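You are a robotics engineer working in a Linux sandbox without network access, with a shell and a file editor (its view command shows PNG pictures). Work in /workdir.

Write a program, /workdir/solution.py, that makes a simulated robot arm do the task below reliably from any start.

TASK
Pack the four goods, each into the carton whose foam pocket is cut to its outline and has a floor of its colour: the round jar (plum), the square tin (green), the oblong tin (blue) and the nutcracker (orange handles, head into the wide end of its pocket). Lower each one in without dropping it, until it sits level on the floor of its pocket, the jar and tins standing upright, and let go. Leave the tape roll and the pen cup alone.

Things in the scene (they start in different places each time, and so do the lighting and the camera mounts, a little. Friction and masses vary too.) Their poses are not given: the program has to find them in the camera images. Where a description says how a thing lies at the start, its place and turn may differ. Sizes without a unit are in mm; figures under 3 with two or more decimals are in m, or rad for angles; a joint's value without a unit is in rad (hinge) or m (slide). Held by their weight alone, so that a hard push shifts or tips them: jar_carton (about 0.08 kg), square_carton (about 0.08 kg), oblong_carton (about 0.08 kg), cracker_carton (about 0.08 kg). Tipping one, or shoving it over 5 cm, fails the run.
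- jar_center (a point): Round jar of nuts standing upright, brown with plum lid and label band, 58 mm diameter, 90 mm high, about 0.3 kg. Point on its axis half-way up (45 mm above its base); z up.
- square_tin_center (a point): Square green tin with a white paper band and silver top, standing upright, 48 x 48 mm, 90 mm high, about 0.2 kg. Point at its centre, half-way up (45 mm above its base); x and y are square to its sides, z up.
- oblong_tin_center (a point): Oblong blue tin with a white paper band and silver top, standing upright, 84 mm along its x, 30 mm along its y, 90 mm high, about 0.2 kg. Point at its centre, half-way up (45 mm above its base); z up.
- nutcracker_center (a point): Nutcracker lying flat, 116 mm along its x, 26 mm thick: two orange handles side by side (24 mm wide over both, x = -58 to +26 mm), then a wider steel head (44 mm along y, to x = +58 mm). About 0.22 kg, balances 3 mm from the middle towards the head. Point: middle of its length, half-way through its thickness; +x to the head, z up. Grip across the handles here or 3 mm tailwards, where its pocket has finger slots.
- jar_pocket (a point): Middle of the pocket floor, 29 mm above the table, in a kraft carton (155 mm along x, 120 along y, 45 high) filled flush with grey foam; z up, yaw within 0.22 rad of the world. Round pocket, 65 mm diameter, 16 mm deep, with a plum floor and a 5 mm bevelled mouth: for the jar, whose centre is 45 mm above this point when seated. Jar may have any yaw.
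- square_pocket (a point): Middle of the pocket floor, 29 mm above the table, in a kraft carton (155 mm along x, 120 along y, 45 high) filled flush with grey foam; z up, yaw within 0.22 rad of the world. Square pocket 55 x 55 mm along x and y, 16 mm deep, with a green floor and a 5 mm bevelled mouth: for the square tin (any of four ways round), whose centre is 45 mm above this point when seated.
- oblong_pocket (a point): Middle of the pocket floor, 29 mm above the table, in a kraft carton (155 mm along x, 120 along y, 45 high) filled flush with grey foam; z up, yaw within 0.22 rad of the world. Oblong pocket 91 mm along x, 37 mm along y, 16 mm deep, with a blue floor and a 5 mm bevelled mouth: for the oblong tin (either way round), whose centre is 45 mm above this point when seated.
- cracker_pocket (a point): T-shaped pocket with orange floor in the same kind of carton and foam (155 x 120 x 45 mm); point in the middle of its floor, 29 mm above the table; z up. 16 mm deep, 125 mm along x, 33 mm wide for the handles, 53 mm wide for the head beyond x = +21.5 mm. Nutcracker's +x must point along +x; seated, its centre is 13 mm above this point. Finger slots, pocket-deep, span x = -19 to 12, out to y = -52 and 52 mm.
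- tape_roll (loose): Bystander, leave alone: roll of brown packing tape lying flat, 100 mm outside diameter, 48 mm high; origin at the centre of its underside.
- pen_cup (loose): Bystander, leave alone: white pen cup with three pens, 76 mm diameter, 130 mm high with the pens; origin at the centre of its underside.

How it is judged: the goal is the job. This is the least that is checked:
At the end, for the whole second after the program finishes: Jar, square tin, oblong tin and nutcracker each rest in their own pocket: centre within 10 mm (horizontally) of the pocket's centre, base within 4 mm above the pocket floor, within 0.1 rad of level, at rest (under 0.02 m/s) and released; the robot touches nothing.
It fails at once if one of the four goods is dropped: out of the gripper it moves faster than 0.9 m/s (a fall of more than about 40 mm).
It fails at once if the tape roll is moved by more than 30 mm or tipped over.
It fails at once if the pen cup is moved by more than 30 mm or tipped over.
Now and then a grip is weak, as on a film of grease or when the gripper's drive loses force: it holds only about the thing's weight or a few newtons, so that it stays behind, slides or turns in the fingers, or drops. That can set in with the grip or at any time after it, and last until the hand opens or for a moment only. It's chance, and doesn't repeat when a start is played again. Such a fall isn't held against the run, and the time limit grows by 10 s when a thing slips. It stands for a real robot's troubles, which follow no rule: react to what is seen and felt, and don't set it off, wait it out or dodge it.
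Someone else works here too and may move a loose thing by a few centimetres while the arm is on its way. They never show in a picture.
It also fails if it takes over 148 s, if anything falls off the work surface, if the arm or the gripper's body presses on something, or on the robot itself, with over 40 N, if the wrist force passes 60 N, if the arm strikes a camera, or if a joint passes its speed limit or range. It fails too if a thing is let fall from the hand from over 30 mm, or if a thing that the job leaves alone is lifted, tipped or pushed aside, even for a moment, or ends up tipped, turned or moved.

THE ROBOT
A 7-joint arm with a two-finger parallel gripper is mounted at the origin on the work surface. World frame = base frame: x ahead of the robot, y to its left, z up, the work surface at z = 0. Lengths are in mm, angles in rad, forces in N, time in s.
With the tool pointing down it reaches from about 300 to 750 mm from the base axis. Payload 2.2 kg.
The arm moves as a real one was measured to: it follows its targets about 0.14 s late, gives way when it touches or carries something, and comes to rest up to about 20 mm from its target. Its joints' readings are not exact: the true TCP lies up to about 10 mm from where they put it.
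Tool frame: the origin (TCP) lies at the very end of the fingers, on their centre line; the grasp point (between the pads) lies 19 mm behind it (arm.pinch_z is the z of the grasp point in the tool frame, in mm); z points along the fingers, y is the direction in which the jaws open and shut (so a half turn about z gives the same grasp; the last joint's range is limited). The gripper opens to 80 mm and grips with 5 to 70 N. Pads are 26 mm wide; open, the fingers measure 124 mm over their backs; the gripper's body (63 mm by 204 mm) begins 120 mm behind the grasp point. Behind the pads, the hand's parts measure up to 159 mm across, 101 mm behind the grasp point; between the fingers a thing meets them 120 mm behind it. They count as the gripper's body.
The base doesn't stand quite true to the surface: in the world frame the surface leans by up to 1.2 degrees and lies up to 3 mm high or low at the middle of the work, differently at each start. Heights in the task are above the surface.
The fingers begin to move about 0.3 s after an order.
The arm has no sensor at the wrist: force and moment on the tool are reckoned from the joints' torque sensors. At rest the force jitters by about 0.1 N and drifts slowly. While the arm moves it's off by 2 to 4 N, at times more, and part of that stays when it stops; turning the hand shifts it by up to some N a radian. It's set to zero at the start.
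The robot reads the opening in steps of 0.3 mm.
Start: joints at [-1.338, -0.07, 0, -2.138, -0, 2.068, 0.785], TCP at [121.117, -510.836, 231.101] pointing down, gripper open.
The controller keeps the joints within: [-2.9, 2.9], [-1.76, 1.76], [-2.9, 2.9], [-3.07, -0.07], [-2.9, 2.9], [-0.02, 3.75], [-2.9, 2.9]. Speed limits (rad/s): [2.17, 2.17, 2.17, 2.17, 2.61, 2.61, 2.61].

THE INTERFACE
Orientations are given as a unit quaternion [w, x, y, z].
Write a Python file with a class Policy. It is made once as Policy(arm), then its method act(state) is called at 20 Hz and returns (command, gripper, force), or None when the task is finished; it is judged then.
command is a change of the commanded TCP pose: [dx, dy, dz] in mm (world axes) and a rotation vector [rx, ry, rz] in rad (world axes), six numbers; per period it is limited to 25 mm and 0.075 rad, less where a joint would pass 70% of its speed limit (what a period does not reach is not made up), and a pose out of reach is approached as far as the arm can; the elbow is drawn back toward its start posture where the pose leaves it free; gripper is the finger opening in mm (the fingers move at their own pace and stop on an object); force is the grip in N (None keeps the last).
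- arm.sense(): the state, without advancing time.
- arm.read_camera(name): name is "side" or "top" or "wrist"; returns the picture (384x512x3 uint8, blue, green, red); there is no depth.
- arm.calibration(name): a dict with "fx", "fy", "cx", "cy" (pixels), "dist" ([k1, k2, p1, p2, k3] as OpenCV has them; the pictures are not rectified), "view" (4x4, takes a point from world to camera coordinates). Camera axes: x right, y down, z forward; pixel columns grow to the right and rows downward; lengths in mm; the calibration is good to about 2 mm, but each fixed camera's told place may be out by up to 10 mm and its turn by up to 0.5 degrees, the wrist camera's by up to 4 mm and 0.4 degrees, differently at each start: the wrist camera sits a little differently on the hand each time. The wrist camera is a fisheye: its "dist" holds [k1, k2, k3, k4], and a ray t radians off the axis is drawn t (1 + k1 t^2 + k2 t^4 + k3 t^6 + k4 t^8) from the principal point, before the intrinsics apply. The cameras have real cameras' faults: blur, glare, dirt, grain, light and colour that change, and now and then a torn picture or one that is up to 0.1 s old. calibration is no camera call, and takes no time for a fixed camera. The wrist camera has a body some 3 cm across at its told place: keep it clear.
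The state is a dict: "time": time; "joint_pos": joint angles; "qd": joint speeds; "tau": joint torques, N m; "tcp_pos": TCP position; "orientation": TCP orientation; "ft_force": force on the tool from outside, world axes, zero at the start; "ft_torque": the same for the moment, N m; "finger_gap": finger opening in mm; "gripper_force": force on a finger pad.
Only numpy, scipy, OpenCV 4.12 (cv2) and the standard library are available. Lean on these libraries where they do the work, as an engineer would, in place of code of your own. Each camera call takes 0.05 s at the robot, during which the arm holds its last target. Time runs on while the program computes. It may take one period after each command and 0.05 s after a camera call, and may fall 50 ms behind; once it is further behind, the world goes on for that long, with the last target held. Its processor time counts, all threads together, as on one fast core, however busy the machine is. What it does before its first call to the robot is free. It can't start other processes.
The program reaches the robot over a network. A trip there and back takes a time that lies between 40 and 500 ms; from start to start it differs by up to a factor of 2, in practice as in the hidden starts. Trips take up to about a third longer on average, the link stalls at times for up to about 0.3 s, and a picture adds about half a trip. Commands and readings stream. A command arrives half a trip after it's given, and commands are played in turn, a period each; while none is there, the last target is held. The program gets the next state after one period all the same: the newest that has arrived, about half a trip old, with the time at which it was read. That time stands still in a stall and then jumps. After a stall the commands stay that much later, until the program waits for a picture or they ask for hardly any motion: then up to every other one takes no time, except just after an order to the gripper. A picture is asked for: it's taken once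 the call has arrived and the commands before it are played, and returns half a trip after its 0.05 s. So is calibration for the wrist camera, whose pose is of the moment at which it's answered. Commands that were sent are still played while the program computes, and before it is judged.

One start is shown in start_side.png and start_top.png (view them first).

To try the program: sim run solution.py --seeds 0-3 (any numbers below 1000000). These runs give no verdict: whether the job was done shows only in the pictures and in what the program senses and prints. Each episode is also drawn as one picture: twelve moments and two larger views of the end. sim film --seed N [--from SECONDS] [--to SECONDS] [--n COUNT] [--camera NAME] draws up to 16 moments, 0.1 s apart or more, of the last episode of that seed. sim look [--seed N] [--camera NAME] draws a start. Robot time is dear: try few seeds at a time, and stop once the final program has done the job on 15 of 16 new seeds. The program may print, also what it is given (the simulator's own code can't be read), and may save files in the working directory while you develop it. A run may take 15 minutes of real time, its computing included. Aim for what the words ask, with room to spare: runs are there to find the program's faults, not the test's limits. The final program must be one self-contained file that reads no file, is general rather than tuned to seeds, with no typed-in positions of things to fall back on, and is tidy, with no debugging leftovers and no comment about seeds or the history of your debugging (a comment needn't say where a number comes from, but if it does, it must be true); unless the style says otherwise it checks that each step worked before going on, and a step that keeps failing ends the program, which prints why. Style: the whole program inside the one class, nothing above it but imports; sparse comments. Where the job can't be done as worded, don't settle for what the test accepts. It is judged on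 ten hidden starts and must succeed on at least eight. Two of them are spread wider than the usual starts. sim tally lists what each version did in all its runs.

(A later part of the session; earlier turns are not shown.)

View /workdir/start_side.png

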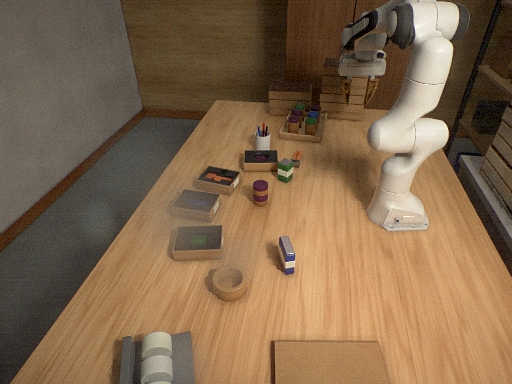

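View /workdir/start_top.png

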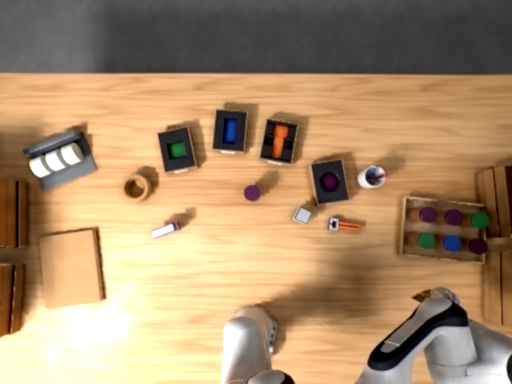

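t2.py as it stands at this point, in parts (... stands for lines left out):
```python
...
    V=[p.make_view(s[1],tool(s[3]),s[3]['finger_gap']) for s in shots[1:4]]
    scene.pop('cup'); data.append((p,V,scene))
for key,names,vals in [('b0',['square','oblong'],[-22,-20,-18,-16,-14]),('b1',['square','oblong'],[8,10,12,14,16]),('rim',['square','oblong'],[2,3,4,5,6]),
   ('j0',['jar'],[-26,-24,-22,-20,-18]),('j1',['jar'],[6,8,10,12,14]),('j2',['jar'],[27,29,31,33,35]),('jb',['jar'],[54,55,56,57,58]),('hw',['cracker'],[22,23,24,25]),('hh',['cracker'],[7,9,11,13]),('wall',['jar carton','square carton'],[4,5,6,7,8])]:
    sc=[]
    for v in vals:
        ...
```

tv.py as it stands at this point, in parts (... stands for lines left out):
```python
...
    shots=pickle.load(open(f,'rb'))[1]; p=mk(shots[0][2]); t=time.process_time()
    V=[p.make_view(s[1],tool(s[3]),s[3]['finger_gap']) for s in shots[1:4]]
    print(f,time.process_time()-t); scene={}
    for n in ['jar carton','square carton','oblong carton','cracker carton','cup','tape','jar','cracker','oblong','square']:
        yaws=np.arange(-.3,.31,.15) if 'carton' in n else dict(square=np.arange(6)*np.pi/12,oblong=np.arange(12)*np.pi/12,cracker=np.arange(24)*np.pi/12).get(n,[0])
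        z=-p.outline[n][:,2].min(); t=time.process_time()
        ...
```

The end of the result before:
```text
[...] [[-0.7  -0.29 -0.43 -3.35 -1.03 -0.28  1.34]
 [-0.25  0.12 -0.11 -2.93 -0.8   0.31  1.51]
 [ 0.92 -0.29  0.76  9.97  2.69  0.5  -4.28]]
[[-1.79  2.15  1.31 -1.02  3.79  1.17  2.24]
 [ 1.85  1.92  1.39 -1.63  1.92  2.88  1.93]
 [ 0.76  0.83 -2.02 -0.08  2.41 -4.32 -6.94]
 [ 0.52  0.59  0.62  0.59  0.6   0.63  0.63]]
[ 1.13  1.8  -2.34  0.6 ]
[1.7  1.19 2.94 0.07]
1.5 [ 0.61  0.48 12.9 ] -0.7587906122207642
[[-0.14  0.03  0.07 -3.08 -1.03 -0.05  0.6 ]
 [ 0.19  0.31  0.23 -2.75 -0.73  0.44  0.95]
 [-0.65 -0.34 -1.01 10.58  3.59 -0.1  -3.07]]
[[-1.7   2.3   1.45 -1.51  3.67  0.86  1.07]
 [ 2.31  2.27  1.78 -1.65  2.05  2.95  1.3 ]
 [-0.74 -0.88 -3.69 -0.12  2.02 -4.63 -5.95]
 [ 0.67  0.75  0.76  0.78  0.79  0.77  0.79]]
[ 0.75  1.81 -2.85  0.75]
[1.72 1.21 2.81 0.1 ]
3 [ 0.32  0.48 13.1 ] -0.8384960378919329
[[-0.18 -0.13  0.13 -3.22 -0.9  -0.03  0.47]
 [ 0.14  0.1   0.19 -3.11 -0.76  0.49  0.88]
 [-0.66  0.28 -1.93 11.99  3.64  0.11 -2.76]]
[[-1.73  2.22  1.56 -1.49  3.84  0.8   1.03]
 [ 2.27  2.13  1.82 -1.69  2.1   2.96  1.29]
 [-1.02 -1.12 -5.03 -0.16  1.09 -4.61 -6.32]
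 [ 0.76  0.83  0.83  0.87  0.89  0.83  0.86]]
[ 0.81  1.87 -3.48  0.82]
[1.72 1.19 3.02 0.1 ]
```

```bash
cd /workdir; cat > solution.py <<'E'
import cv2
import numpy as np
from scipy import ndimage, optimize, sparse, spatial
from scipy.spatial.transform import Rotation


class Policy:
    """Packs four goods into their cartons, guided by the wrist camera.

    Poses are 4x4 matrices in mm. The job is a generator that yields one command per period.
    """

    class Setback(Exception):
        """A step did not work; the thing is tried again."""

    class Stop(Exception):
        """The job cannot go on."""

    WIDTH = dict(jar=58, square=48, oblong=30, cracker=24)
    # Brightness, red/green and blue/green as log ratios to the table's wood.
    COLOUR = dict(
        kraft=(0, .04, -.02), foam=(-.75, -.18, .29), plum=(-.5, .14, .47), green=(-.5, -.6, -.08),
        blue=(-.5, -.46, .68), orange=(-.2, .32, -.14), silver=(.12, -.2, .25), paper=(0, -.13, .16),
        brown=(-.45, .14, -.08), steel=(-.15, -.2, .28), hole=(-.8, -.05, .1), tape=(.1, .03, -.05),
        shade=(-.6, .1, -.1), white=(.1, -.18, .23), pens=(-.3, -.17, .27))
    CHANNEL_WEIGHT = np.array([.4, 1, 1], np.float32)
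    # Modified DH table (m, m, quarter turns), and a model of the arm's give and joint friction.
    LINKS = ((0, .333, 0), (0, 0, -1), (0, .316, 1), (.0825, 0, 1), (-.0825, .384, -1), (0, 0, 1), (.088, 0, 1))
    FLANGE, TIP = .107, .3123
    JOINT_RANGE = np.array([[-2.9, -1.76, -2.9, -3.0, -2.9, 0, -2.9], [2.9, 1.76, 2.9, -.3, 2.9, 3.7, 2.9]])
    JOINT_STIFFNESS = np.diag([40., 30, 50, 25, 35, 25, 10])
    FLANGE_STIFFNESS = np.diag([400., 400, 400, 15, 15, 15])
    FRICTION = np.array([0, 1.15, 0, .8, .45, .42, .3])
    TO_MM = np.array([1e3, 1e3, 1e3, 1, 1, 1])

    PERIOD = .05
    TIME_LIMIT = 144
    GRIP_FORCE = 45
    SAFE_HEIGHT = 160
    CARRY_GAP = 17
    POCKET_DEPTH = 16
    WORK_AREA = (220, -560), (570, 1120)
    RESTING = (30, 30, 8, .012, .012, .3)
    LEANING = (30, 30, 20, .3, .3, .3)
    SURE = .42

    def __init__(self, arm):
        cv2.setNumThreads(1)
        self.arm = arm
        self.parts = self.build_models()
        self.outline = {name: self.edges(parts)[0] for name, parts in self.parts.items()}
        pens = self.edges([(True, np.array([0, 0, 130]), np.array([50, 50, .1]), None)])[0]
        self.hull = {**self.outline, "cup": np.vstack([self.outline["cup"], pens])}
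        self.scene, self.holding, self.held = {}, None, None
        self.opening = 80
        self.bias, self.backlash = np.zeros(6), np.zeros(7)
        self.in_flight, self.lag = [np.zeros(6)] * 3, np.zeros(6)
        self.job = self.run()

    def act(self, state):
        self.state = state
        return next(self.job, None)

    # The job

    def run(self):
        self.start()
        try:
            yield from self.survey()
            tries = dict.fromkeys(self.WIDTH, 0)
            left = list(tries)
            while left:
                name = max(left, key=lambda good: self.ease(good) - 5 * tries[good])
                tries[name] += 1
                if tries[name] > 5:
                    raise self.Stop(f"the {name} keeps failing")
                try:
                    yield from self.pack(name)
                    left.remove(name)
                except self.Setback as why:
                    print(f"{self.state['time']:.1f} s, {name}: {why}")
                    yield from self.recover(name)
                    if self.is_packed(name):
                        left.remove(name)
            print("All four goods are packed.")
        except self.Stop as why:
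            print(f"Stopped: {why}.")

    def start(self):
        calibration = self.arm.calibration("wrist")
        self.state = self.arm.sense()
        self.target = self.commanded = self.tool()
        self.mount = calibration["view"] @ self.tool()
        self.dist = np.array(calibration["dist"], float)
        self.lens = np.array([[calibration["fx"], 0, calibration["cx"]],
                              [0, calibration["fy"], calibration["cy"]], [0, 0, 1]])
        pixels = np.dstack(np.meshgrid(np.arange(2., 512, 4), np.arange(384.)))
        rays = cv2.fisheye.undistortPoints(pixels.reshape(-1, 1, 2), self.lens, self.dist).reshape(384, -1, 2)
        rays = np.dstack([rays, np.ones(rays.shape[:2])]) @ self.mount[:3, :3]
        self.above_hand = np.repeat((rays[..., 0] > -1.05 * rays[..., 2]) & (rays[..., 2] > 0), 4, axis=1)

    def sweep(self):
        """Pictures from three places high over the work area, the nearest first."""
        shots = []
        for bearing in np.array([-.62, 0, .62]) * (1 if self.target[1, 3] < 0 else -1):
            yield from self.travel(self.pointing_down((480 * np.cos(bearing), 480 * np.sin(bearing), 310), bearing))
            yield from self.settle(tolerance=10)
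            shots.append(self.shoot())
        return shots

    def survey(self):
        for _ in range(2):
            shots = yield from self.sweep()
            self.calibrate_on_fingers(shots)
            missing = self.find_all([self.make_view(*shot) for shot in shots])
            if not missing:
                return
        raise self.Stop("cannot find the " + ", ".join(missing))

    def pack(self, name):
        yield from self.pick(name)
        if self.fit_to_pack():
            yield from self.carry(self.seat(), self.POCKET_DEPTH)
            yield from self.insert()
            yield from self.release()
            view = yield from self.look()
            self.locate(name + " carton", view)
            if not self.locate(name, view) or not self.is_packed(name):
                raise self.Setback("not seen seated in its pocket")
        else:
            yield from self.carry(self.free_spot(), 0)
            raise self.Setback("put down for a better grip")

    def pick(self, name):
        grasp, self.opening, _ = self.plan_grasp(name)
        yield from self.travel(self.raised(grasp, self.SAFE_HEIGHT + self.table(grasp) - grasp[2, 3]))
        for attempt in range(5):
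            view = yield from self.look()
            if not self.locate(name, view):
                raise self.Setback("not where it was seen")
            if not attempt:
                self.refresh(view, name)
            grasp, self.opening, room = self.plan_grasp(name)
            if room < -3:
                raise self.Setback("no room for the fingers")
            above = self.raised(grasp, self.top(name, self.scene[name]) + 22 - grasp[2, 3])
            error = self.difference(above, view["tool"])
            if attempt and np.hypot(*error[:2]) < 4 and np.linalg.norm(error[3:]) < .06:
                break
            if np.hypot(*error[:2]) > 12 or abs(error[5]) > .15:
                yield from self.travel(self.raised(above, self.target[2, 3] - above[2, 3]), direct=True)
            yield from self.move(above)
            yield from self.settle()
        else:
            raise self.Setback("cannot line up with it")
        yield from self.move(self.raised(grasp, self.target[2, 3] - 4 - grasp[2, 3]))
        if (yield from self.lower(grasp, speed=70, limit=9)):
            raise self.Setback("the fingers met something on the way down")
        yield from self.settle(timeout=.5)
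        held = np.linalg.inv(grasp) @ self.scene[name]
        held[[0, 2], 3] = (np.linalg.inv(self.tool()) @ self.scene[name])[[0, 2], 3]
        yield from self.jaws(0)
        if abs(self.state["finger_gap"] - self.WIDTH[name]) > 5:
            self.opening = min(80, self.WIDTH[name] + 26)
            raise self.Setback(f"the fingers closed to {self.state['finger_gap']:.0f} mm")
        self.holding, self.held = name, held
        del self.scene[name]
        yield from self.move(self.raised(self.target, self.CARRY_GAP + 3), speed=80)
        yield from self.check_grip(still=False)

    def carry(self, goal, rim):
        """Take the held thing to just above the tool pose `goal`, as low as the surroundings allow."""
        hover = self.raised(goal, rim + self.CARRY_GAP - 3)
        path, gate = self.plan_carry(hover)
        if path[0, 2] > self.target[2, 3] + 5:
            yield from self.move(self.raised(self.target, path[0, 2] - self.target[2, 3]))
        if gate > 3:
            yield from self.follow(path[:gate + 1], hover, speed=190)
        if rim:
            view = yield from self.check_grip()
            self.locate(self.holding + " carton", view)
            hover = self.raised(self.seat(), rim + self.CARRY_GAP - 3)
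            path = self.plan_carry(hover)[0]
        else:
            path = path[gate:]
        yield from self.follow(path, hover, speed=170)
        yield from self.move(hover)

    def insert(self):
        for _ in range(3):
            for _ in range(4):
                yield from self.settle()
                view = yield from self.check_grip(over_pocket=True)
                if not self.locate(self.holding + " carton", view):
                    continue
                seat = self.seat()
                error = self.difference(seat, view["tool"])
                if np.hypot(*error[:2]) < 3.5 and np.linalg.norm(error[3:]) < .04:
                    break
                yield from self.move(self.raised(seat, self.POCKET_DEPTH + 13))
            else:
                raise self.Setback("cannot line up with the pocket")
            yield from self.move(self.raised(seat, self.target[2, 3] - 2 - seat[2, 3]))
            yield from self.lower(self.raised(seat, -7), speed=32, limit=9, to_contact=True)
            if self.tool()[2, 3] - seat[2, 3] < 5:
                return
            print(f"{self.state['time']:.1f} s, {self.holding}: caught on the rim")
            yield from self.move(self.raised(seat, self.POCKET_DEPTH + 13))
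        raise self.Setback("does not go into its pocket")

    def release(self):
        name = self.holding
        self.scene[name] = self.tool() @ self.held
        self.holding = None
        yield from self.move(self.raised(self.target, self.tool()[2, 3] - 1 - self.target[2, 3]), correct=False)
        yield from self.jaws(min(80, self.WIDTH[name] + 22))
        yield from self.rise()

    def recover(self, name):
        """Put down whatever is still in the hand, then find the thing again."""
        if self.holding and self.state["finger_gap"] > self.WIDTH[name] - 6:
            yield from self.put_down()
        elif self.holding:
            self.scene[name] = self.tool() @ self.held
            self.holding = None
        elif self.state["finger_gap"] < self.opening - 3:
            yield from self.jaws(self.opening)
        yield from self.rise()
        self.opening = 80
        yield from self.travel(self.pointing_down(np.r_[self.target[:2, 3], 220], self.yaw(self.target)))
        view = yield from self.look()
        self.refresh(view, name)
        if self.find_fallen(name, [view], self.scene[name][:2, 3] - 150, (300, 300)):
            return
        views = [self.make_view(*shot) for shot in (yield from self.sweep())]
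        if not self.find_fallen(name, views, *self.WORK_AREA):
            raise self.Stop(f"the {name} is lost")

    def put_down(self):
        try:
            floor = self.raised(self.target, self.table(self.target) - self.target[2, 3] - 5)
            yield from self.lower(floor, speed=40, limit=5, to_contact=True)
        except self.Setback:
            pass
        yield from self.release()

    def check_grip(self, still=True, over_pocket=False):
        """Measure how the thing sits in the hand, and give up the grip if it is sliding."""
        view = yield from self.look(still)
        name, tool, before = self.holding, view["tool"], self.held
        slack = (20, 3, 20, .01, .2, .03)
        pose, quality = self.fit(name, tool @ before, [view], slack, tool)
        if quality < .5:
            starts = [tool @ self.frame((0, 0, slide - 19), pitch=turn) @ self.frame((0, 0, 19)) @ before
                      for slide in (0, 12, 24) for turn in (-.6, -.3, 0, .3, .6)]
            pose, quality = max((self.fit(name, start, [view], slack, tool) for start in starts), key=lambda f: f[1])
        if quality < self.SURE - .07:
            raise self.Setback("not seen in the hand")
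        if np.linalg.norm(self.difference(pose, tool @ before)[3:]) < .05:
            pose[:3, :3] = (tool @ before)[:3, :3]
            pose = self.fit(name, pose, [view], (20, 3, 20, .005, .008, .03), tool, spans=(2, 2))[0]
        self.held = np.linalg.inv(tool) @ pose
        change = self.difference(self.held, before)
        slipped = np.linalg.norm(change[:3]) > 8 or np.linalg.norm(change[3:]) > .12
        if slipped and not (over_pocket and self.fit_to_pack()):
            raise self.Setback("slips in the fingers")
        return view

    def is_packed(self, name):
        pose = np.linalg.inv(self.scene[name + " carton"]) @ self.scene[name]
        rise = pose[2, 3] + self.outline[name][:, 2].min()
        return np.hypot(*pose[:2, 3]) < 8 and abs(rise) < 8 and pose[2, 2] > np.cos(.1)

    # Planning

    def table(self, where):
        """Height of the work surface under a pose or under points."""
        xy = where[:2, 3] if where.shape == (4, 4) else where[..., :2]
        return self.surface[0] + xy @ self.surface[1:]

    def ease(self, name):
        grasp, _, room = self.plan_grasp(name)
        return min(room, 14) - np.linalg.norm(grasp[:2, 3] - self.target[:2, 3]) / 150

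    def room(self, tool, opening, ignore):
        """Least distance from the gripper to anything but the ignored things."""
        points = np.vstack([self.apply(pose, self.hull[name]) for name, pose in self.scene.items() if name not in ignore])
        local = self.apply(np.linalg.inv(tool), points)
        x, y, up = np.abs(local[:, 0]), np.abs(local[:, 1]), -local[:, 2]
        least = np.linalg.norm(local - np.linalg.inv(self.mount)[:3, 3], axis=1).min() - 28
        for half_x, half_y, begins in ((13, opening / 2 + np.clip(2 + .45 * up, 2, 22), 0), (32, 80, 120), (32, 102, 139)):
            beyond = np.array([x - half_x, y - half_y, begins - up])
            least = min(least, (np.linalg.norm(np.maximum(beyond, 0), axis=0) + np.minimum(beyond.max(0), 0)).min())
        return least

    def awkwardness(self, tool):
        """Cost of a tool pose: the turn needed to get there, and joints near their limits."""
        bearing = np.arctan2(tool[1, 3], tool[0, 3])
        joints = np.array([bearing, .2, 0, -2.2, 0, 2.4, np.pi / 4 + bearing - self.yaw(tool)])
        for _ in range(7):
            reached, jacobian, _ = self.kinematics(joints)
            error = self.difference(tool, reached) / self.TO_MM
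            jacobian[:, 2] = 0
            joints += np.clip(np.linalg.pinv(jacobian) @ error, -.5, .5)
        margin = np.min([joints - self.JOINT_RANGE[0], self.JOINT_RANGE[1] - joints])
        unreachable = margin < .1 or np.linalg.norm(error) > .02
        return 100 * unreachable + 15 * max(0, .4 - margin) + 1.5 * abs(self.yaw(tool) - self.yaw(self.target))

    def plan_grasp(self, name):
        """The best tool pose to grip a thing from, with the opening to use and the room left."""
        pose = self.scene[name]
        centre, (along, across, up) = pose[:3, 3], pose[:3, :3].T
        lying = up[2] < .75
        if name != "jar":
            axes = [across, along] if name == "square" else [across]
        elif lying:
            axes = [np.cross(up, (0, 0, 1))]
        else:
            turns = self.yaw(self.target) + np.arange(8) * np.pi / 8
            axes = [np.cross(up, (np.cos(a), np.sin(a), 0)) for a in turns]
        options = []
        for axis in axes + [-axis for axis in axes]:
            axis = axis / np.linalg.norm(axis)
            if abs(axis[2]) > .6:
                continue
            if lying:
                down = axis * axis[2] - (0, 0, 1)
                blends = [down * (1 - share) - up * share for share in (.35, .5)]
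                holds = [(z / np.linalg.norm(z), centre + 8 * up + (0, 0, 7), 19, 0) for z in blends]
            elif name == "cracker":
                holds = [(-up, centre - 3 * along, 8.5, 0)]
            else:
                holds = [(-up, centre, 10, 0), (-up, centre, -10, 3)]
            for z, pinch, depth, cost in holds:
                tool = np.eye(4)
                tool[:3] = np.c_[np.cross(axis, z), axis, z, pinch + depth * z]
                cost += self.awkwardness(tool)
                if name == "cracker":
                    cost += 20 * (self.seat_options(name, np.linalg.inv(tool) @ pose)[0][0] > 100)
                for spare, tightness in ((24, 0), (15, 4)):
                    opening = min(80, self.WIDTH[name] + spare)
                    room = self.room(tool, opening, [name])
                    options.append((cost + tightness + 2 * max(0, 15 - room), tool, opening, room))
        if not options:
            raise self.Stop(f"the {name} lies so that the fingers cannot span it")
        return min(options, key=lambda option: option[0])[1:]

    def seat_options(self, name, held):
        """Tool poses that seat a thing so held in its pocket, cheapest first."""
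        carton = self.scene[name + " carton"]
        ways = dict(jar=12, square=4, oblong=2, cracker=1)[name]
        heading = np.arctan2(carton[1, 0], carton[0, 0])
        if name == "jar":
            heading = self.heading(self.target @ held)
        options = []
        for way in range(ways):
            pose = self.frame(carton[:3, 3] - (0, 0, self.outline[name][:, 2].min()), heading + way * 2 * np.pi / ways)
            if name == "cracker":
                # Share any offset of the grip between the pocket's play and the finger slots'.
                pose = pose @ self.frame((-.6 * (np.linalg.inv(held)[0, 3] + 3.5), 0, 0))
            tool = pose @ np.linalg.inv(held)
            room = self.room(tool, self.WIDTH[name] + 22, [name, name + " carton"])
            options.append((self.awkwardness(tool) + 2 * max(0, 20 - room), tool))
        return sorted(options, key=lambda option: option[0])

    def seat(self):
        return self.seat_options(self.holding, self.held)[0][1]

    def fit_to_pack(self):
        """Whether the present grip lets the thing go into its pocket."""
        tool = np.linalg.inv(self.held)
        if self.holding == "cracker":
            fits = -tool[2, 2] > np.cos(.15) and abs(tool[0, 3] + 3.5) < 6
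        else:
            fits = -tool[2, 2] > np.cos(.45) and tool[2, 3] > -22
        return fits and self.seat_options(self.holding, self.held)[0][0] < 100

    def free_spot(self):
        """Tool pose that stands the held thing on the nearest clear piece of table."""
        name, here = self.holding, self.target[:2, 3]
        radius, bearing = np.mgrid[380:561:20, -.8:.81:.05].reshape(2, -1)
        spots = np.c_[radius * np.cos(bearing), radius * np.sin(bearing)]
        taken = np.vstack([self.apply(pose, self.hull[other])[:, :2] for other, pose in self.scene.items()])
        crowding = np.maximum(0, 105 - spatial.cKDTree(taken).query(spots)[0])
        spot = spots[np.argmin(np.linalg.norm(spots - here, axis=1) + 10 * crowding)]
        centre = np.r_[spot, self.table(spot) - self.outline[name][:, 2].min()]
        turns = np.linspace(-1.4, 1.4, 5) if name == "cracker" else np.arange(12) * np.pi / 6
        tools = [self.frame(centre, turn) @ np.linalg.inv(self.held) for turn in turns]
        return min(tools, key=lambda tool: self.awkwardness(tool) + 2 * max(0, 25 - self.room(tool, 80, [])))

    def plan_carry(self, goal):
        """TCP path to `goal`, and the index of the point where it sets out over the last obstacle."""
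        name = self.holding
        ends = [self.target, goal]
        shapes = [self.apply(tool @ self.held, self.outline[name]) - tool[:3, 3] for tool in ends]
        hang = max(-shape[:, 2].min() for shape in shapes)
        radius = max(np.hypot(*shape[:, :2].T).max() for shape in shapes)
        leaning = 60 * any(-tool[2, 2] < np.cos(.45) for tool in ends)
        obstacles = []
        for other, pose in self.scene.items():
            points = self.apply(pose, self.hull[other])
            height = points[:, 2].max() - self.table(pose)
            keep_off = max(radius, 53 + leaning if height > 55 else 35) + (28 if other in ("cup", "tape") else 14)
            obstacles.append((spatial.cKDTree(points[:, :2]), keep_off, height))

        def needed(xy, spare):
            return np.max([height * (tree.query(xy, distance_upper_bound=150)[0] < keep_off + spare)
                           for tree, keep_off, height in obstacles], axis=0)

        grid = np.mgrid[160:800:12, -640:640:12].transpose(1, 2, 0)
        cells = grid.reshape(-1, 2)
        toll = 1 + needed(cells, 12) / 9 + np.maximum(0, 320 - np.hypot(*cells.T)) / 5
        cell_tree = spatial.cKDTree(cells)
        a, b = cell_tree.query_pairs(28, output_type="ndarray").T
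        graph = sparse.csr_matrix((np.hypot(*(cells[a] - cells[b]).T) * (toll[a] + toll[b]), (a, b)), (len(cells),) * 2)
        first, last = cell_tree.query([tool[:2, 3] for tool in ends])[1]
        towards = sparse.csgraph.dijkstra(graph, directed=False, indices=last, return_predecessors=True)[1]
        route = [first]
        while route[-1] != last:
            route.append(towards[route[-1]])
        xy = self.resample(np.vstack([self.target[:2, 3], cells[route[1:-1]], goal[:2, 3]]), 6)
        straight = np.linspace(xy[0], xy[-1], len(xy))
        xy = straight + ndimage.gaussian_filter1d(xy - straight, 3, axis=0, mode="constant") * np.minimum(
            1, np.minimum(np.arange(len(xy)), np.arange(len(xy))[::-1]) / 3)[:, None]
        height = needed(xy, 4)
        steps = np.abs(np.subtract.outer(*[np.arange(len(xy))] * 2))
        ramped = (height - 5 * np.maximum(steps - 1, 0)).max(1)
        low = np.flatnonzero(height < 20)
        return np.c_[xy, self.table(xy) + ramped + self.CARRY_GAP + hang], low[-1] if len(low) else 0

    # Motion

    def tool(self):
        pose = self.frame(self.state["tcp_pos"])
        pose[:3, :3] = Rotation.from_quat(np.roll(self.state["orientation"], -1)).as_matrix()
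        return pose

    def kinematics(self, joints):
        """TCP pose, and the Jacobians (in m) of the TCP and of the flange."""
        turn, at, axes, origins = np.eye(3), np.zeros(3), [], []
        for (a, d, twist), angle in zip(self.LINKS, joints):
            c, s, flat = np.cos(angle), np.sin(angle), 1 - abs(twist)
            at = at + a * turn[:, 0]
            turn = turn @ [[c, -s, 0], [s * flat, c * flat, -twist], [s * twist, c * twist, flat]]
            at = at + d * turn[:, 2]
            axes.append(turn[:, 2])
            origins.append(at)
        pose = np.eye(4)
        pose[:3] = np.c_[turn @ np.array([[1, 1, 0], [-1, 1, 0], [0, 0, 2 ** .5]]) / 2 ** .5, 1e3 * (at + self.TIP * axes[-1])]
        return pose, *(np.c_[np.cross(axes, at + reach * axes[-1] - origins), axes].T for reach in (self.TIP, self.FLANGE))

    def tick(self, target, correct=True):
        """One period's command: the target, plus integral action and an offset against joint friction."""
        if self.state["time"] > self.TIME_LIMIT and not self.holding:
            raise self.Stop("out of time")
        step = self.difference(target, self.target)
        self.target = target
        self.lag = .74 * (self.lag + self.in_flight[0])
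        self.in_flight = self.in_flight[1:] + [step]
        owed = self.lag + sum(self.in_flight)
        error = self.difference(target, self.tool()) - owed
        behind = np.linalg.norm(owed[:3])
        if behind > 1.5:
            error[:3] -= owed[:3] * (error[:3] @ owed[:3]) / behind ** 2
        trim = correct * 2 * self.PERIOD * error / (1 + (behind / 20) ** 2 + (np.linalg.norm(owed[3:]) / .03) ** 2)
        self.bias = np.clip(self.bias + trim, -self.TO_MM * (.02, .02, .02, .08, .08, .08),
                            self.TO_MM * (.02, .02, .02, .08, .08, .08))
        _, jacobian, flange = self.kinematics(self.state["joint_pos"])
        self.backlash = np.clip(self.backlash + np.linalg.pinv(jacobian) @ ((step + trim) / self.TO_MM) / .002, -1, 1)
        stiffness = self.JOINT_STIFFNESS + flange.T @ self.FLANGE_STIFFNESS @ flange
        offset = self.TO_MM * (jacobian @ np.linalg.solve(stiffness, self.FRICTION * self.backlash))
        command = self.difference(self.shifted(target, self.bias + offset), self.commanded)
        command /= max(1, np.linalg.norm(command[:3]) / 24, np.linalg.norm(command[3:]) / .07)
        self.commanded = self.shifted(self.commanded, command)
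        yield command, self.opening, self.GRIP_FORCE
        if self.holding and self.state["finger_gap"] < self.WIDTH[self.holding] - 6:
            raise self.Setback("slipped out of the fingers")

    def follow(self, points, goal, speed, correct=True):
        """Run along the points while turning to the goal's orientation, the way the last joint allows."""
        points = np.vstack([self.target[:3, 3], points])
        along = np.r_[0, np.cumsum(np.linalg.norm(np.diff(points, axis=0), axis=1))]
        yaws = self.yaw(self.target), self.yaw(goal)
        start, end = (self.frame(yaw=-yaw) @ pose for yaw, pose in zip(yaws, (self.target, goal)))
        lean = np.r_[0, 0, 0, self.difference(end, start)[3:]]
        turn = np.hypot(yaws[1] - yaws[0], np.linalg.norm(lean))
        seconds = max(along[-1] / speed, turn / 1.15) + min(.5, .15 + along[-1] / 150 + turn)
        ticks = int(seconds / self.PERIOD) + 1
        ramp = np.minimum(np.arange(1, ticks + 1), np.arange(ticks, 0, -1)).clip(max=10)
        for share in np.cumsum(ramp) / ramp.sum():
            pose = self.frame(yaw=np.interp(share, (0, 1), yaws)) @ self.shifted(start, share * lean)
            pose[:3, 3] = [np.interp(share * along[-1], along, column) for column in points.T]
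            yield from self.tick(pose, correct)

    def move(self, goal, speed=170, correct=True):
        if np.linalg.norm(self.difference(goal, self.target) * (1, 1, 1, 200, 200, 200)) > .3:
            yield from self.follow(goal[:3, 3], goal, speed, correct)

    def rise(self):
        climb = self.table(self.target) + self.SAFE_HEIGHT - self.target[2, 3]
        if climb > 5:
            yield from self.move(self.raised(self.target, climb), speed=200)

    def travel(self, goal, direct=False):
        """Move the empty hand in an arc about the base."""
        if not direct:
            yield from self.rise()
        ends = [(np.hypot(*pose[:2, 3]), np.arctan2(pose[1, 3], pose[0, 3]), pose[2, 3]) for pose in (self.target, goal)]
        radius, bearing, height = np.linspace(*ends, 25).T
        yield from self.follow(np.c_[radius * np.cos(bearing), radius * np.sin(bearing), height], goal, speed=380)

    def lower(self, goal, speed, limit, to_contact=False):
        """Go straight down to the goal; stop and return True if something pushes back with `limit` newtons."""
        start = self.target
        way = self.difference(goal, start)
        ticks = int(np.linalg.norm(way[:3]) / speed / self.PERIOD) + 5
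        ramp = np.minimum(np.arange(1, ticks + 1), np.arange(ticks, 0, -1)).clip(max=5)
        forces, touched = [self.state["ft_force"][2]], False
        for share in np.cumsum(ramp) / ramp.sum():
            yield from self.tick(self.shifted(start, share * way))
            forces.append(self.state["ft_force"][2])
            if len(forces) > 6 and np.mean(forces[-2:]) - np.median(forces[:max(6, len(forces) - 14)]) > limit:
                touched = True
                break
        if to_contact:
            yield from self.settle(tolerance=np.inf, correct=False)
        return touched

    def settle(self, tolerance=1.5, timeout=1.1, correct=True):
        """Hold the target until the arm is still and on it."""
        recent = []
        for _ in range(int(timeout / self.PERIOD)):
            yield from self.tick(self.target, correct)
            error = self.difference(self.target, self.tool())
            recent = recent[-2:] + [(self.state["time"], error * (1, 1, 1, 200, 200, 200))]
            elapsed = recent[-1][0] - recent[0][0]
            still = elapsed > .06 and np.linalg.norm(recent[-1][1] - recent[0][1]) < 9 * elapsed
            if still and np.linalg.norm(self.lag[:3]) < 1.5 and np.linalg.norm(error[:3] * (1, 1, .4)) < tolerance:
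                return

    def jaws(self, opening):
        self.opening = opening
        gaps = []
        for _ in range(60):
            yield from self.tick(self.target, correct=False)
            gaps.append(self.state["finger_gap"])
            if opening and gaps[-1] > opening - 4:
                return
            if not opening and len(gaps) > 12 and np.ptp(gaps[-4:]) < .4 and gaps[-1] < gaps[0] - 2:
                return

    # Vision

    def shoot(self):
        picture = self.arm.read_camera("wrist")
        self.state = self.arm.sense()
        return picture, self.tool(), self.state["finger_gap"]

    def look(self, still=True):
        if still:
            yield from self.settle(tolerance=np.inf)
        else:
            for _ in range(4):
                yield from self.tick(self.target)
        return self.make_view(*self.shoot())

    def calibrate_on_fingers(self, shots):
        """Correct the camera's place on the hand by the fingers' outline in the pictures."""
        log = np.log(np.mean([shot[0] for shot in shots], axis=0, dtype=np.float32) + 10)
        image = cv2.GaussianBlur(log.mean(2) + 1.5 * (log[..., 0] - log[..., 2]), (0, 0), .8)
        inner = shots[-1][2] / 2 + .3
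        rim = []
        for side in (-1, 1):
            for up in np.arange(3, 46, 2.):
                rim += [(13, side * (inner + .6 + .46 * up), -up, side), (-13, side * inner, -up, -.7 * side)]
            rim += [(x, side * inner, 0, -.7 * side) for x in np.arange(-11, 12, 1.5)]
        rim = np.array(rim)
        pairs = rim[:, :3] + np.multiply.outer((1, -1), np.outer(rim[:, 3], (0, 1, 0)))

        def cost(shifts):
            shifts = np.reshape(shifts, (-1, 3))
            pixels = self.project(self.apply(self.mount, pairs + shifts[:, None, None]))
            outside, inside = ndimage.map_coordinates(image, [pixels[..., 1], pixels[..., 0]], order=1).swapaxes(0, 1)
            return .001 * (shifts ** 2).sum(1) - np.tanh((outside - inside) / .3).mean(1)

        grid = np.mgrid[-6:7:1.5, -6:7:1.5, -6:7:2].reshape(3, -1).T
        start = grid[cost(grid).argmin()]
        best = optimize.minimize(lambda shift: cost(shift)[0], start, method="Nelder-Mead", options=dict(
            initial_simplex=start + np.eye(4, 3), xatol=.1, fatol=1e-3))
        if best.fun < -.4:
            self.mount = self.mount @ self.frame(best.x)

    def rest_poses(self, name, centre):
        """The thing level at a place, turned every way that makes a difference."""
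        steps = dict(square=6, oblong=12, cracker=24).get(name, 1)
        turns = np.linspace(-.3, .3, 4) if "carton" in name else np.arange(steps) * np.pi / 12
        return [self.frame(centre, turn) for turn in turns]

    def find_all(self, views):
        """Fill in the scene and the table's plane; return what could not be found."""
        self.scene, missing = {}, []
        cartons = [name + " carton" for name in self.WIDTH]
        for name in cartons[::-1] + ["jar", "cracker", "oblong", "square", "tape", "cup"]:
            poses = self.rest_poses(name, (0, 0, -self.outline[name][:, 2].min()))
            best = None, 0
            for start in self.search(name, poses, views, *self.WORK_AREA, count=8, cell=4, apart=True):
                best = max(best, self.fit(name, start, views, self.RESTING), key=lambda found: found[1])
                if best[1] > .5:
                    break
            if best[1] > .3:
                self.scene[name] = best[0]
            else:
                missing.append(name)
        if not missing:
            feet = np.array([self.scene[name][:3, 3] + (0, 0, self.outline[name][:, 2].min())
                             for name in cartons + list(self.WIDTH)])
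            rows = np.vstack([np.c_[np.ones(len(feet)), feet[:, :2]], [(0, 150, 0), (0, 0, 150)]])
            self.surface = np.linalg.lstsq(rows, np.r_[feet[:, 2], 0, 0], rcond=None)[0]
        return missing

    def locate(self, name, view, thorough=True):
        """Update a thing's pose from a close view, also if it has been moved a little."""
        last = self.scene[name]
        level = last[2, 2] > np.cos(.07)
        start = self.frame(last[:3, 3], self.heading(last)) if level else last
        slack = self.RESTING if level else self.LEANING
        best = self.fit(name, start, [view], slack)
        if best[1] < (.72 if thorough else .5):
            poses = [self.frame(last[:3, 3], turn) @ self.frame(-last[:3, 3]) @ start for turn in (0, -.25, .25)]
            for other in self.search(name, poses, [view], last[:2, 3] - 66, (132, 132), count=2):
                if np.linalg.norm(other[:2, 3] - best[0][:2, 3]) > 4:
                    found = self.fit(name, other, [view], slack)
                    best = found if found[1] > best[1] + .02 else best
        if thorough and level and name in self.WIDTH:
            tilted = self.fit(name, best[0], [view], self.LEANING)
            if tilted[0][2, 2] < np.cos(.08) and tilted[1] > best[1] + .04:
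                best = tilted
        if best[1] > self.SURE:
            self.scene[name] = best[0]
        return best[1] > self.SURE

    def refresh(self, view, but):
        for name, pose in list(self.scene.items()):
            column, row = self.project(self.apply(view["camera"], pose[:3, 3]))
            if name != but and 60 < column < 450 and 25 < row < 330 and view["colour"][int(row), int(column), 3]:
                self.locate(name, view, thorough=False)

    def find_fallen(self, name, views, corner, size):
        """Look for a good standing or lying, on the table or on a carton."""
        centre = np.add(corner, np.divide(size, 2))
        ways = [self.rest_poses(name, (0, 0, 0))]
        turns = np.arange(18) * np.pi / 9
        if name != "cracker":
            ways.append([self.frame(yaw=turn, pitch=np.pi / 2) for turn in turns])
        if name == "oblong":
            ways.append([self.frame(yaw=turn, roll=np.pi / 2) for turn in turns])
        best = None, 0
        for poses in ways:
            for support in (0, 38):
                lift = self.table(centre) + support - self.apply(poses[0], self.outline[name])[:, 2].min()
                placed = [self.frame(np.r_[centre, lift]) @ pose for pose in poses]
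                for start in self.search(name, placed, views, corner, size, count=2, cell=4):
                    found = self.fit(name, start, views, self.LEANING, spans=(9, 7, 4, 3, 2, 2))
                    best = max(best, found, key=lambda f: f[1])
            if best[1] > .6:
                break
        if best[1] > self.SURE:
            self.scene[name] = best[0]
        return best[1] > self.SURE

    def build_models(self):
        """Each thing as boxes and discs: (is round, centre, half size, colour)."""
        def box(colour, x, y, z0, z1, at=0, curved=False):
            return (curved, np.array([at, 0, (z0 + z1) / 2]), np.array([x, y, z1 - z0]) / 2,
                    self.CHANNEL_WEIGHT * self.COLOUR[colour])

        def disc(colour, diameter, z0, z1):
            return box(colour, diameter, diameter, z0, z1, curved=True)

        def tin(colour, x, y):
            return [box(colour, x, y, -45, 44.8), box("paper", x + .6, y + .6, -17, 17),
                    box("silver", x - 3, y - 3, 44, 45)]

        def carton(*floor):
            return [box("kraft", 155, 120, -29, 15.9), box("foam", 148.6, 113.6, 15.8, 16), *floor]

        return {
            "jar": [disc("brown", 57, -45, 44), disc("plum", 58, 34, 45), disc("plum", 57.6, -21, 7)],
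            "square": tin("green", 48, 48),
            "oblong": tin("blue", 84, 30),
            "cracker": [box("orange", 84, 24, -11, 11, at=-16), box("steel", 32, 44, -13, 13, at=42),
                        box("hole", 14, 24, 12.9, 13.1, at=42)],
            "jar carton": carton(disc("plum", 62, 16, 16.1)),
            "square carton": carton(box("green", 52, 52, 16, 16.1)),
            "oblong carton": carton(box("blue", 86, 34, 16, 16.1)),
            "cracker carton": carton(box("orange", 118, 30, 16, 16.1), box("orange", 38, 50, 16, 16.1, at=40)),
            "tape": [disc("shade", 99, 0, 47), disc("tape", 100, 47, 48), disc("shade", 77, 48, 48.1)],
            "cup": [disc("white", 76, 0, 90), disc("pens", 68, 90, 90.1)]}

    def project(self, points):
        flat = points.reshape(-1, 1, 3)
        pixels = cv2.fisheye.distortPoints(flat[..., :2] / np.maximum(flat[..., 2:], 1), self.lens, self.dist)
        return pixels.reshape(*points.shape[:-1], 2).astype(np.float32)

    def blank(self, mask, points):
        """Clear the part of a mask that points in the tool frame cover."""
        pixels = self.project(self.apply(self.mount, points))
        cv2.fillConvexPoly(mask, cv2.convexHull(pixels.round().astype(np.int32)), 0)

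    def make_view(self, picture, tool, gap):
        """A picture as colours relative to the wood, with a fourth channel that is 0 on the gripper."""
        clear = self.above_hand.astype(np.uint8)
        for side in (-1, 1):
            self.blank(clear, np.array([(x, side * (gap / 2 + y), -up) for x in (-14.5, 14.5)
                                        for up in range(-2, 125, 9) for y in (-1, min(5 + .45 * up, 27))]))
        smooth = cv2.medianBlur(picture, 3)
        picture = np.where(cv2.absdiff(picture, smooth) > 45, smooth, picture)
        colour = cv2.transform(np.log(picture + np.float32(10)), np.array([[1, 1, 1], [0, -3, 3], [3, -3, 0]]) / 3)
        colour *= self.CHANNEL_WEIGHT
        small, usable = colour[4::8, 4::8], clear[4::8, 4::8] > 0
        warmth = small[..., 1] - small[..., 2]
        wood = np.median(small[usable & (warmth >= np.quantile(warmth[usable], .4))], axis=0)
        for _ in range(3):
            like = (usable & (np.linalg.norm(small - wood, axis=2) < .13)).astype(np.float32)
            share = cv2.GaussianBlur(like, (0, 0), 5)[..., None]
            wood = (cv2.GaussianBlur(small * like[..., None], (0, 0), 5) + .01 * wood) / (share + .01)
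        colour -= cv2.resize(wood, colour.shape[1::-1])
        camera = self.mount @ np.linalg.inv(tool)
        return dict(colour=np.dstack([colour, clear.astype(np.float32)]), camera=camera,
                    eye=np.linalg.inv(camera)[:3, 3], tool=tool)

    def cast(self, scene, eye, rays):
        """Distance to and colour of the first thing that each unit ray meets."""
        depth, colour = np.full(len(rays), np.inf), np.zeros((len(rays), 3), np.float32)
        for name, pose in scene.items():
            towards = pose[:3, 3] - eye
            near = np.flatnonzero(towards @ towards - (rays @ towards) ** 2 < 105 ** 2)
            if not len(near):
                continue
            d = (rays[near] @ pose[:3, :3]).T + 1e-9
            for curved, centre, half, paint in self.parts[name]:
                o = -towards @ pose[:3, :3] - centre
                middle, spread = -o[:, None] / d, half[:, None] / np.abs(d)
                if curved:
                    flat = d[0] ** 2 + d[1] ** 2
                    middle[:2] = -(o[:2] @ d[:2]) / flat
                    square = middle[0] ** 2 - (o[:2] @ o[:2] - half[0] ** 2) / flat
                    spread[:2] = np.sign(square) * np.sqrt(np.abs(square))
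                enter, leave = (middle - spread).max(0), (middle + spread).min(0)
                hit = (enter < leave) & (enter > 0) & (enter < depth[near])
                depth[near[hit]], colour[near[hit]] = enter[hit], paint
        return depth, colour

    @staticmethod
    def edges(parts, eye=None, pitch=4.):
        """Points on the parts' edges and on their silhouettes from `eye`, and the tangents there."""
        points, tangents = [], []

        def line(a, b):
            n = int(np.linalg.norm(b - a) / pitch)
            if n:
                points.append(np.linspace(a, b, 2 * n + 1)[1::2])
                tangents.append(np.tile(b - a, (n, 1)))

        for curved, centre, half, _ in parts:
            up = half * (0, 0, 1)
            levels = (1,) if half[2] < 1 else (-1, 1)
            if curved:
                a = np.linspace(0, 2 * np.pi, int(2 * np.pi * half[0] / pitch), endpoint=False)
                ring = np.c_[np.cos(a), np.sin(a), 0 * a]
                points += [centre + half[0] * ring + z * up for z in levels]
                tangents += [np.cross(ring, (0, 0, 1))] * len(levels)
                off = np.zeros(3) if eye is None else eye - centre
                if np.hypot(*off[:2]) > half[0]:
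                    for side in (-1, 1):
                        a = np.arctan2(off[1], off[0]) + side * np.arccos(half[0] / np.hypot(*off[:2]))
                        foot = centre + half * (np.cos(a), np.sin(a), 0)
                        line(foot - up, foot + up)
            else:
                corners = centre + half * [(1, 1, 0), (-1, 1, 0), (-1, -1, 0), (1, -1, 0)]
                for a, b in zip(corners, np.roll(corners, 1, axis=0)):
                    line(a - up, a + up)
                    for z in levels:
                        line(a + z * up, b + z * up)
        return np.vstack(points), np.vstack(tangents)

    def probes(self, name, pose, view):
        """The visible colour edges of a thing, each with the colours expected across it."""
        eye = view["eye"]
        scene = {**self.scene, **({self.holding: view["tool"] @ self.held} if self.holding else {}), name: pose}
        parts = self.parts[name][1:2] if "carton" in name else self.parts[name]
        local, tangent = self.edges(parts, self.apply(np.linalg.inv(pose), eye))
        rays = self.apply(pose, local) - eye
        reach = np.linalg.norm(rays, axis=1)
        rays /= reach[:, None]
        normal = np.cross(rays, tangent @ pose[:3, :3].T)
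        length = np.linalg.norm(normal, axis=1)
        seen = (self.cast(scene, eye, rays)[0] > reach - 2) & (length > .25 * np.linalg.norm(tangent, axis=1))
        local, rays, normal = local[seen], rays[seen], normal[seen] / length[seen, None]
        fan = rays[:, None] + normal[:, None] * (np.arange(-13.5, 14) / 4 / self.lens[0, 0])[:, None]
        fan /= np.linalg.norm(fan, axis=2, keepdims=True)
        expected = self.cast(scene, eye, fan.reshape(-1, 3))[1].reshape(-1, 28, 3)
        sharp = np.linalg.norm(expected[:, 11] - expected[:, 16], axis=1) > .15
        expected = ndimage.gaussian_filter1d(expected[sharp], 3, axis=1, mode="nearest")
        expected = (expected[:, 1:-1:2] + expected[:, 2::2]) / 2
        return local[sharp], normal[sharp], expected - expected.mean(1, keepdims=True)

    def match(self, pose, view, probes, span):
        """Per edge: how it moves with the pose, how many pixels off it is found, and how alike."""
        local, normal, expected = probes
        points = self.apply(pose, local)
        scale = np.linalg.norm(points - view["eye"], axis=1, keepdims=True) / self.lens[0, 0]
        steps = np.arange(-2 * span - 6, 2 * span + 7) / 2
        lines = points[:, None] + (normal * scale)[:, None] * steps[:, None]
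        seen = cv2.remap(view["colour"], self.project(self.apply(view["camera"], lines)), None, cv2.INTER_LINEAR)
        windows = np.lib.stride_tricks.sliding_window_view(seen[..., :3], 13, axis=1)
        mean = ndimage.uniform_filter1d(seen, 13, axis=1)[:, 6:-6]
        power = ndimage.uniform_filter1d((seen[..., :3] ** 2).sum(2), 13, axis=1)[:, 6:-6]
        variance = 13 * (power - (mean[..., :3] ** 2).sum(2))
        wanted = (expected ** 2).sum((1, 2))[:, None]
        likeness = np.einsum("nsck,nkc->ns", windows, expected) / np.sqrt(wanted * (variance + .12 * wanted))
        likeness *= mean[..., 3] > .99
        best = 1 + (likeness - .15 * (steps[6:-6] / span) ** 2)[:, 1:-1].argmax(1)
        a, b, c = (likeness[np.arange(len(best)), best + k] for k in (-1, 0, 1))
        shift = steps[6 + best] + np.clip((c - a) / np.maximum(4 * (2 * b - a - c), 1e-6), -.25, .25)
        rows = np.c_[normal, np.cross(points - pose[:3, 3], normal)] / scale
        return np.c_[rows, shift, b][mean[:, 2 * span, 3] > .99]

    def fit(self, name, guess, views, slack, axes=np.eye(4), spans=(7, 4, 2, 2)):
        """Refine a pose on the thing's edges, within `slack` along `axes`. Returns it and a quality up to 1."""
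        basis = np.kron(np.eye(2), axes[:3, :3])
        pose, firm = guess, basis @ np.diag(1 / np.square(slack, dtype=float)) @ basis.T
        for k, span in enumerate(spans):
            if k % 2 == 0:
                probes = [(view, self.probes(name, pose, view)) for view in views]
            found = np.vstack([np.zeros((0, 8))] + [self.match(pose, v, p, span) for v, p in probes if len(p[0])])
            if len(found) < 20:
                return guess, 0.
            rows, shift, likeness = found[:, :6], found[:, 6], np.maximum(found[:, 7], 0)
            drift, step = self.difference(pose, guess), np.zeros(6)
            for tolerance in np.geomspace(span, .25 * span, 5):
                weighted = rows.T * (likeness ** 3 / (1 + ((shift - rows @ step) / tolerance) ** 2) ** 2)
                step = np.linalg.solve(weighted @ rows + firm, weighted @ shift - firm @ drift)
            pose = self.shifted(pose, step)
        return pose, np.mean(likeness * np.exp(-((shift - rows @ step) / 1.5) ** 2))

    def search(self, name, poses, views, corner, size, count, cell=3, apart=False):
        """Slide pictures of the thing in the given poses over a patch of the table; return the best places."""
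        height = self.top(name, poses[0])
        extent = self.apply(poses[0], self.outline[name])[:, :2] - poses[0][:2, 3]
        radius = int((np.hypot(*extent.T).max() + 10) / cell)
        shape = tuple(int(side / cell) + 2 * radius + 1 for side in size)
        origin = np.r_[np.subtract(corner, radius * cell), height]
        x, y = np.meshgrid(*(start + cell * np.arange(n) for start, n in zip(origin, shape)))
        clear = np.ones((384, 512), np.float32)
        if self.holding:
            self.blank(clear, self.apply(self.held, self.outline[self.holding]))
        total = 0
        for view in views:
            plane = np.c_[view["camera"][:3, :2] * cell, self.apply(view["camera"], origin)]
            maps = cv2.fisheye.initUndistortRectifyMap(
                self.lens, self.dist, np.linalg.inv(plane), np.eye(3), shape, cv2.CV_32FC1)
            patch = cv2.remap(view["colour"], *maps, cv2.INTER_LINEAR)
            slant = ((x - view["eye"][0]) ** 2 + (y - view["eye"][1]) ** 2) / (view["eye"][2] - height) ** 2
            trust = patch[..., 3] * cv2.remap(clear, *maps, cv2.INTER_LINEAR) / (1 + slant) ** 4
            total = total + np.dstack([patch[..., :3] * trust[..., None], trust])
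        valid = total[..., 3] > 1e-3
        image = (total[..., :3] / np.maximum(total[..., 3:], 1e-3) * valid[..., None]).astype(np.float32)
        power = np.dstack([(image ** 2).sum(2), valid]).astype(np.float32)
        u, v = np.meshgrid(*[cell * np.arange(-radius, radius + 1)] * 2)
        scores = []
        for pose in poses:
            eye = views[0]["eye"] if len(views) == 1 else pose[:3, 3] + (0, 0, 5000)
            rays = np.c_[u.ravel() + pose[0, 3], v.ravel() + pose[1, 3], np.full(u.size, height)] - eye
            depth, colour = self.cast({name: pose}, eye, rays / np.linalg.norm(rays, axis=1, keepdims=True))
            inside = np.isfinite(depth).reshape(u.shape).astype(np.float32)
            weight = (inside + cv2.dilate(inside, np.ones((5, 5)))) / 2
            colour = cv2.GaussianBlur(colour.reshape(*u.shape, 3), (0, 0), .6)
            own = np.dstack([weight, weight * (colour ** 2).sum(2)])
            scores.append(2 * cv2.matchTemplate(image, colour * weight[..., None], cv2.TM_CCORR)
                          / (cv2.matchTemplate(power, own, cv2.TM_CCORR) + .1 * own[..., 1].sum()))
        score, which = np.max(scores, axis=0), np.argmax(scores, axis=0)
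        if apart:
            for other, pose in self.scene.items():
                taken = (self.apply(pose, 1.25 * self.outline[other])[:, :2] - corner) / cell
                cv2.fillConvexPoly(score, cv2.convexHull(taken.astype(np.int32)), -1.)
        places = []
        for _ in range(count):
            i, j = cv2.minMaxLoc(score)[3]
            places.append(poses[which[j, i]].copy())
            places[-1][:2, 3] = np.add(corner, (i * cell, j * cell))
            cv2.circle(score, (i, j), 10, -1., -1)
        return places

    # Geometry

    @staticmethod
    def frame(position=(0, 0, 0), yaw=0., pitch=0., roll=0.):
        pose = np.eye(4)
        pose[:3, :3] = Rotation.from_euler("ZYX", [yaw, pitch, roll]).as_matrix()
        pose[:3, 3] = position
        return pose

    def pointing_down(self, position, yaw):
        return self.frame(position, yaw, roll=np.pi)

    def raised(self, pose, height):
        return self.frame((0, 0, height)) @ pose

    def top(self, name, pose):
        return self.apply(pose, self.outline[name])[:, 2].max()

    @staticmethod
    def heading(pose):
        return np.arctan2(pose[1, 0], pose[0, 0])

    @staticmethod
    def yaw(tool):
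        """The tool's turn about the vertical, unwrapped about the middle of the last joint's range."""
        middle = np.arctan2(tool[1, 3], tool[0, 3]) + np.pi / 4
        return middle + (np.arctan2(tool[0, 1], -tool[1, 1]) - middle + np.pi) % (2 * np.pi) - np.pi

    @staticmethod
    def apply(pose, points):
        return points @ pose[:3, :3].T + pose[:3, 3]

    @staticmethod
    def difference(a, b):
        return np.r_[a[:3, 3] - b[:3, 3], Rotation.from_matrix(a[:3, :3] @ b[:3, :3].T).as_rotvec()]

    @staticmethod
    def shifted(pose, step):
        pose = pose.copy()
        pose[:3, 3] += step[:3]
        pose[:3, :3] = Rotation.from_rotvec(step[3:]).as_matrix() @ pose[:3, :3]
        return pose

    @staticmethod
    def resample(points, spacing):
        along = np.r_[0, np.cumsum(np.linalg.norm(np.diff(points, axis=0), axis=1))]
        wanted = np.linspace(0, along[-1], int(along[-1] / spacing) + 2)
        return np.column_stack([np.interp(wanted, along, column) for column in points.T])
E
cat > devtail.py <<'E'


import pickle, time as _t, traceback
Base = Policy
class Policy(Base):
    def __init__(s, arm):
        s.L=dict(ticks=[],shots=[],ev=[]); s.stack=[]; s.id=int(_t.time()*1000%1e9)
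        super().__init__(arm)
    def say(s,*a):
        s.L['ev'].append('%6.2f '%s.state['time']+' '.join(str(np.round(x,3 if np.size(x)==1 else 2)) if isinstance(x,(np.ndarray,float,np.floating)) else str(x) for x in a))
    def act(s, st):
        try: r=super().act(st)
        except Exception: traceback.print_exc(); print(traceback.format_exc()); r=None
        s.L['ticks'].append((dict(st),s.target.copy(),s.bias.copy(),s.opening,s.holding,'/'.join(s.stack)))
        if r is None:
            s.L.update(lens=s.lens,dist=s.dist,mount=s.mount,above=s.above_hand,scene=s.scene,surface=getattr(s,'surface',None))
            pickle.dump(s.L,open('data/run_%d.pkl'%s.id,'wb')); print('log',s.id)
        return r
    def shoot(s):
        r=super().shoot(); s.L['shots'].append(dict(shot=r,t=s.state['time'],scene=dict(s.scene),holding=s.holding,held=s.held,fits=[],stack='/'.join(s.stack))); s.say('shot',len(s.L['shots'])-1,r[1][:3,3]); return r
    def fit(s,name,guess,views,*a,**k):
        r=super().fit(name,guess,views,*a,**k); s.L['shots'][-1]['fits'].append((name,r[0].copy(),r[1])); return r
    def locate(s,name,view,thorough=True):
        b=s.scene[name]; n=len(s.L['shots'][-1]['fits']); r=super().locate(name,view,thorough); d=s.difference(s.scene[name],b)
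        s.say('  locate',name,r,np.array([f[2] for f in s.L['shots'][-1]['fits'][n:]]),d[:3].round(1),d[3:]); return r
    def calibrate_on_fingers(s,sh):
        m=s.mount; super().calibrate_on_fingers(sh); s.say('cal',(np.linalg.inv(m)@s.mount)[:3,3])
    def find_all(s,v):
        r=super().find_all(v); s.say('found',r,[(f[0],round(float(f[2]),2)) for f in s.L['shots'][-1]['fits']]); return r
    def is_packed(s,name):
        p=np.linalg.inv(s.scene[name+' carton'])@s.scene[name]; r=super().is_packed(name); s.say('PACKED',name,r,p[:3,3],p[:2,2]); return r
def _wrap(n):
    f=getattr(Base,n)
    def g(s,*a,**k):
        s.stack.append(n)
        if n in('pick','carry','insert','release','recover','put_down'): s.say(n.upper(),[x for x in a if isinstance(x,str)])
        try:
            r=yield from f(s,*a,**k)
            if n=='lower': s.say('  lowered',r,s.difference(s.tool(),a[0])[:3],s.state['ft_force'])
            if n=='jaws': s.say('  jaws',s.state['finger_gap'],s.state['gripper_force'],s.difference(s.tool(),s.target)[:3])
            return r
        except Base.Setback as e: s.say('SETBACK',n,e); raise
        finally:
            s.stack.pop()
            if n=='check_grip': s.say('  held',s.held[:3,3],s.held[:2,2],np.array([f[2] for f in s.L['shots'][-1]['fits']]))
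    setattr(Policy,n,g)
for _n in 'pick carry insert release recover put_down check_grip lower settle jaws travel move'.split(): _wrap(_n)
E
cat > dv.py <<'E'
import pickle,glob,cv2,numpy as np,time,sys
from solution import *
np.set_printoptions(precision=2,suppress=True,linewidth=200)
def load(i):
    L=pickle.load(open(f'data/run_{i}.pkl','rb')); p=Policy(None)
    p.lens,p.dist,p.mount,p.above_hand,p.surface=L['lens'],L['dist'],L['mount'],L['above'],L['surface']; return p,L
def setup(p,s):
    p.scene=dict(s['scene']);p.holding=s['holding'];p.held=s['held'];p.target=s['shot'][1]; return p.make_view(*s['shot'])
def draw(p,s,fits=None,k=1.5):
    v=setup(p,s); im=cv2.resize(s['shot'][0],None,fx=k,fy=k,interpolation=cv2.INTER_CUBIC); best={}
    for n,T,q in (fits or s['fits']):
        if q>best.get(n,(0,-1))[1]: best[n]=(T,q)
    for n,(T,q) in best.items():
        l=p.probes(n,T,v)[0]
        if len(l):
            for u in p.project(p.apply(v['camera']@T,l)): cv2.circle(im,(int((u[0]+.5)*k),int((u[1]+.5)*k)),0,(0,255,255),-1)
    cv2.putText(im,'%.1f %s'%(s['t'],s['stack']),(5,20),0,.6,(255,255,255),2); return im
def sheet(ims,n=3,f='m.png'):
    ims=ims+[0*ims[0]]*(-len(ims)%n); cv2.imwrite(f,np.vstack([np.hstack(ims[i:i+n]) for i in range(0,len(ims),n)]))
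if __name__=='__main__':
    p,L=load(sys.argv[1])
    if len(sys.argv)==2: print('\n'.join(L['ev']))
    elif sys.argv[2]=='t':
        for st,T,b,o,h,sk in L['ticks']:
            if float(sys.argv[3])<=st['time']<=float(sys.argv[4]):
                p.state=st; d=p.difference(p.tool(),T); print('%.2f'%st['time'],T[:3,3].round(1),d[:3].round(1),(1000*d[3:]).round(),b[:3].round(1),st['ft_force'].round(1),round(st['finger_gap'],1),round(st['gripper_force'],1),sk)
    else: sheet([draw(p,L['shots'][int(i)],k=1.25) for i in sys.argv[2:]])
E
cat > t4.py <<'E'
from dv import *
import tv
for f in sorted(glob.glob('data/p[23]_*')):
    log,shots=pickle.load(open(f,'rb')); c=shots[0][2]; o=tv.mk(c); p=Policy(None)
    p.lens,p.dist,p.mount,p.above_hand=o.lens,o.dist,o.mount,o.above_hand>0
    sh=[(s[1],tv.tool(s[3]),s[3]['finger_gap']) for s in shots[1:4]]; t=time.process_time()
    p.calibrate_on_fingers(sh); fit=p.fit; Q=[]
    def ff(*a,**k): r=fit(*a,**k); Q.append((a[0],round(float(r[1]),2))); return r
    p.fit=ff
    m=p.find_all([p.make_view(*s) for s in sh]); print(m,Q,p.scene.get('cup',np.eye(4))[:3,3],time.process_time()-t)
    if m: continue
    p.target=sh[-1][1];p.state=shots[3][3]; print(p.difference(p.kinematics(p.state['joint_pos'])[0],p.tool()),p.surface*[1,1e3,1e3])
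    for n in p.WIDTH:
        t=time.process_time(); g,op,r=p.plan_grasp(n); t1=time.process_time(); p.target=g;p.holding=n;p.held=np.linalg.inv(g)@p.scene[n];T=p.scene.pop(n)
        s=p.seat();t2=time.process_time();path,gate=p.plan_carry(s);print('  ',n,op,round(r),round(p.yaw(g),2),round(p.yaw(s),2),p.fit_to_pack(),len(path),gate,path[::6,2].round(),np.array([t1-t,t2-t1,time.process_time()-t2]));p.scene[n]=T;p.holding=None
E
OMP_NUM_THREADS=1 python3 t4.py
```

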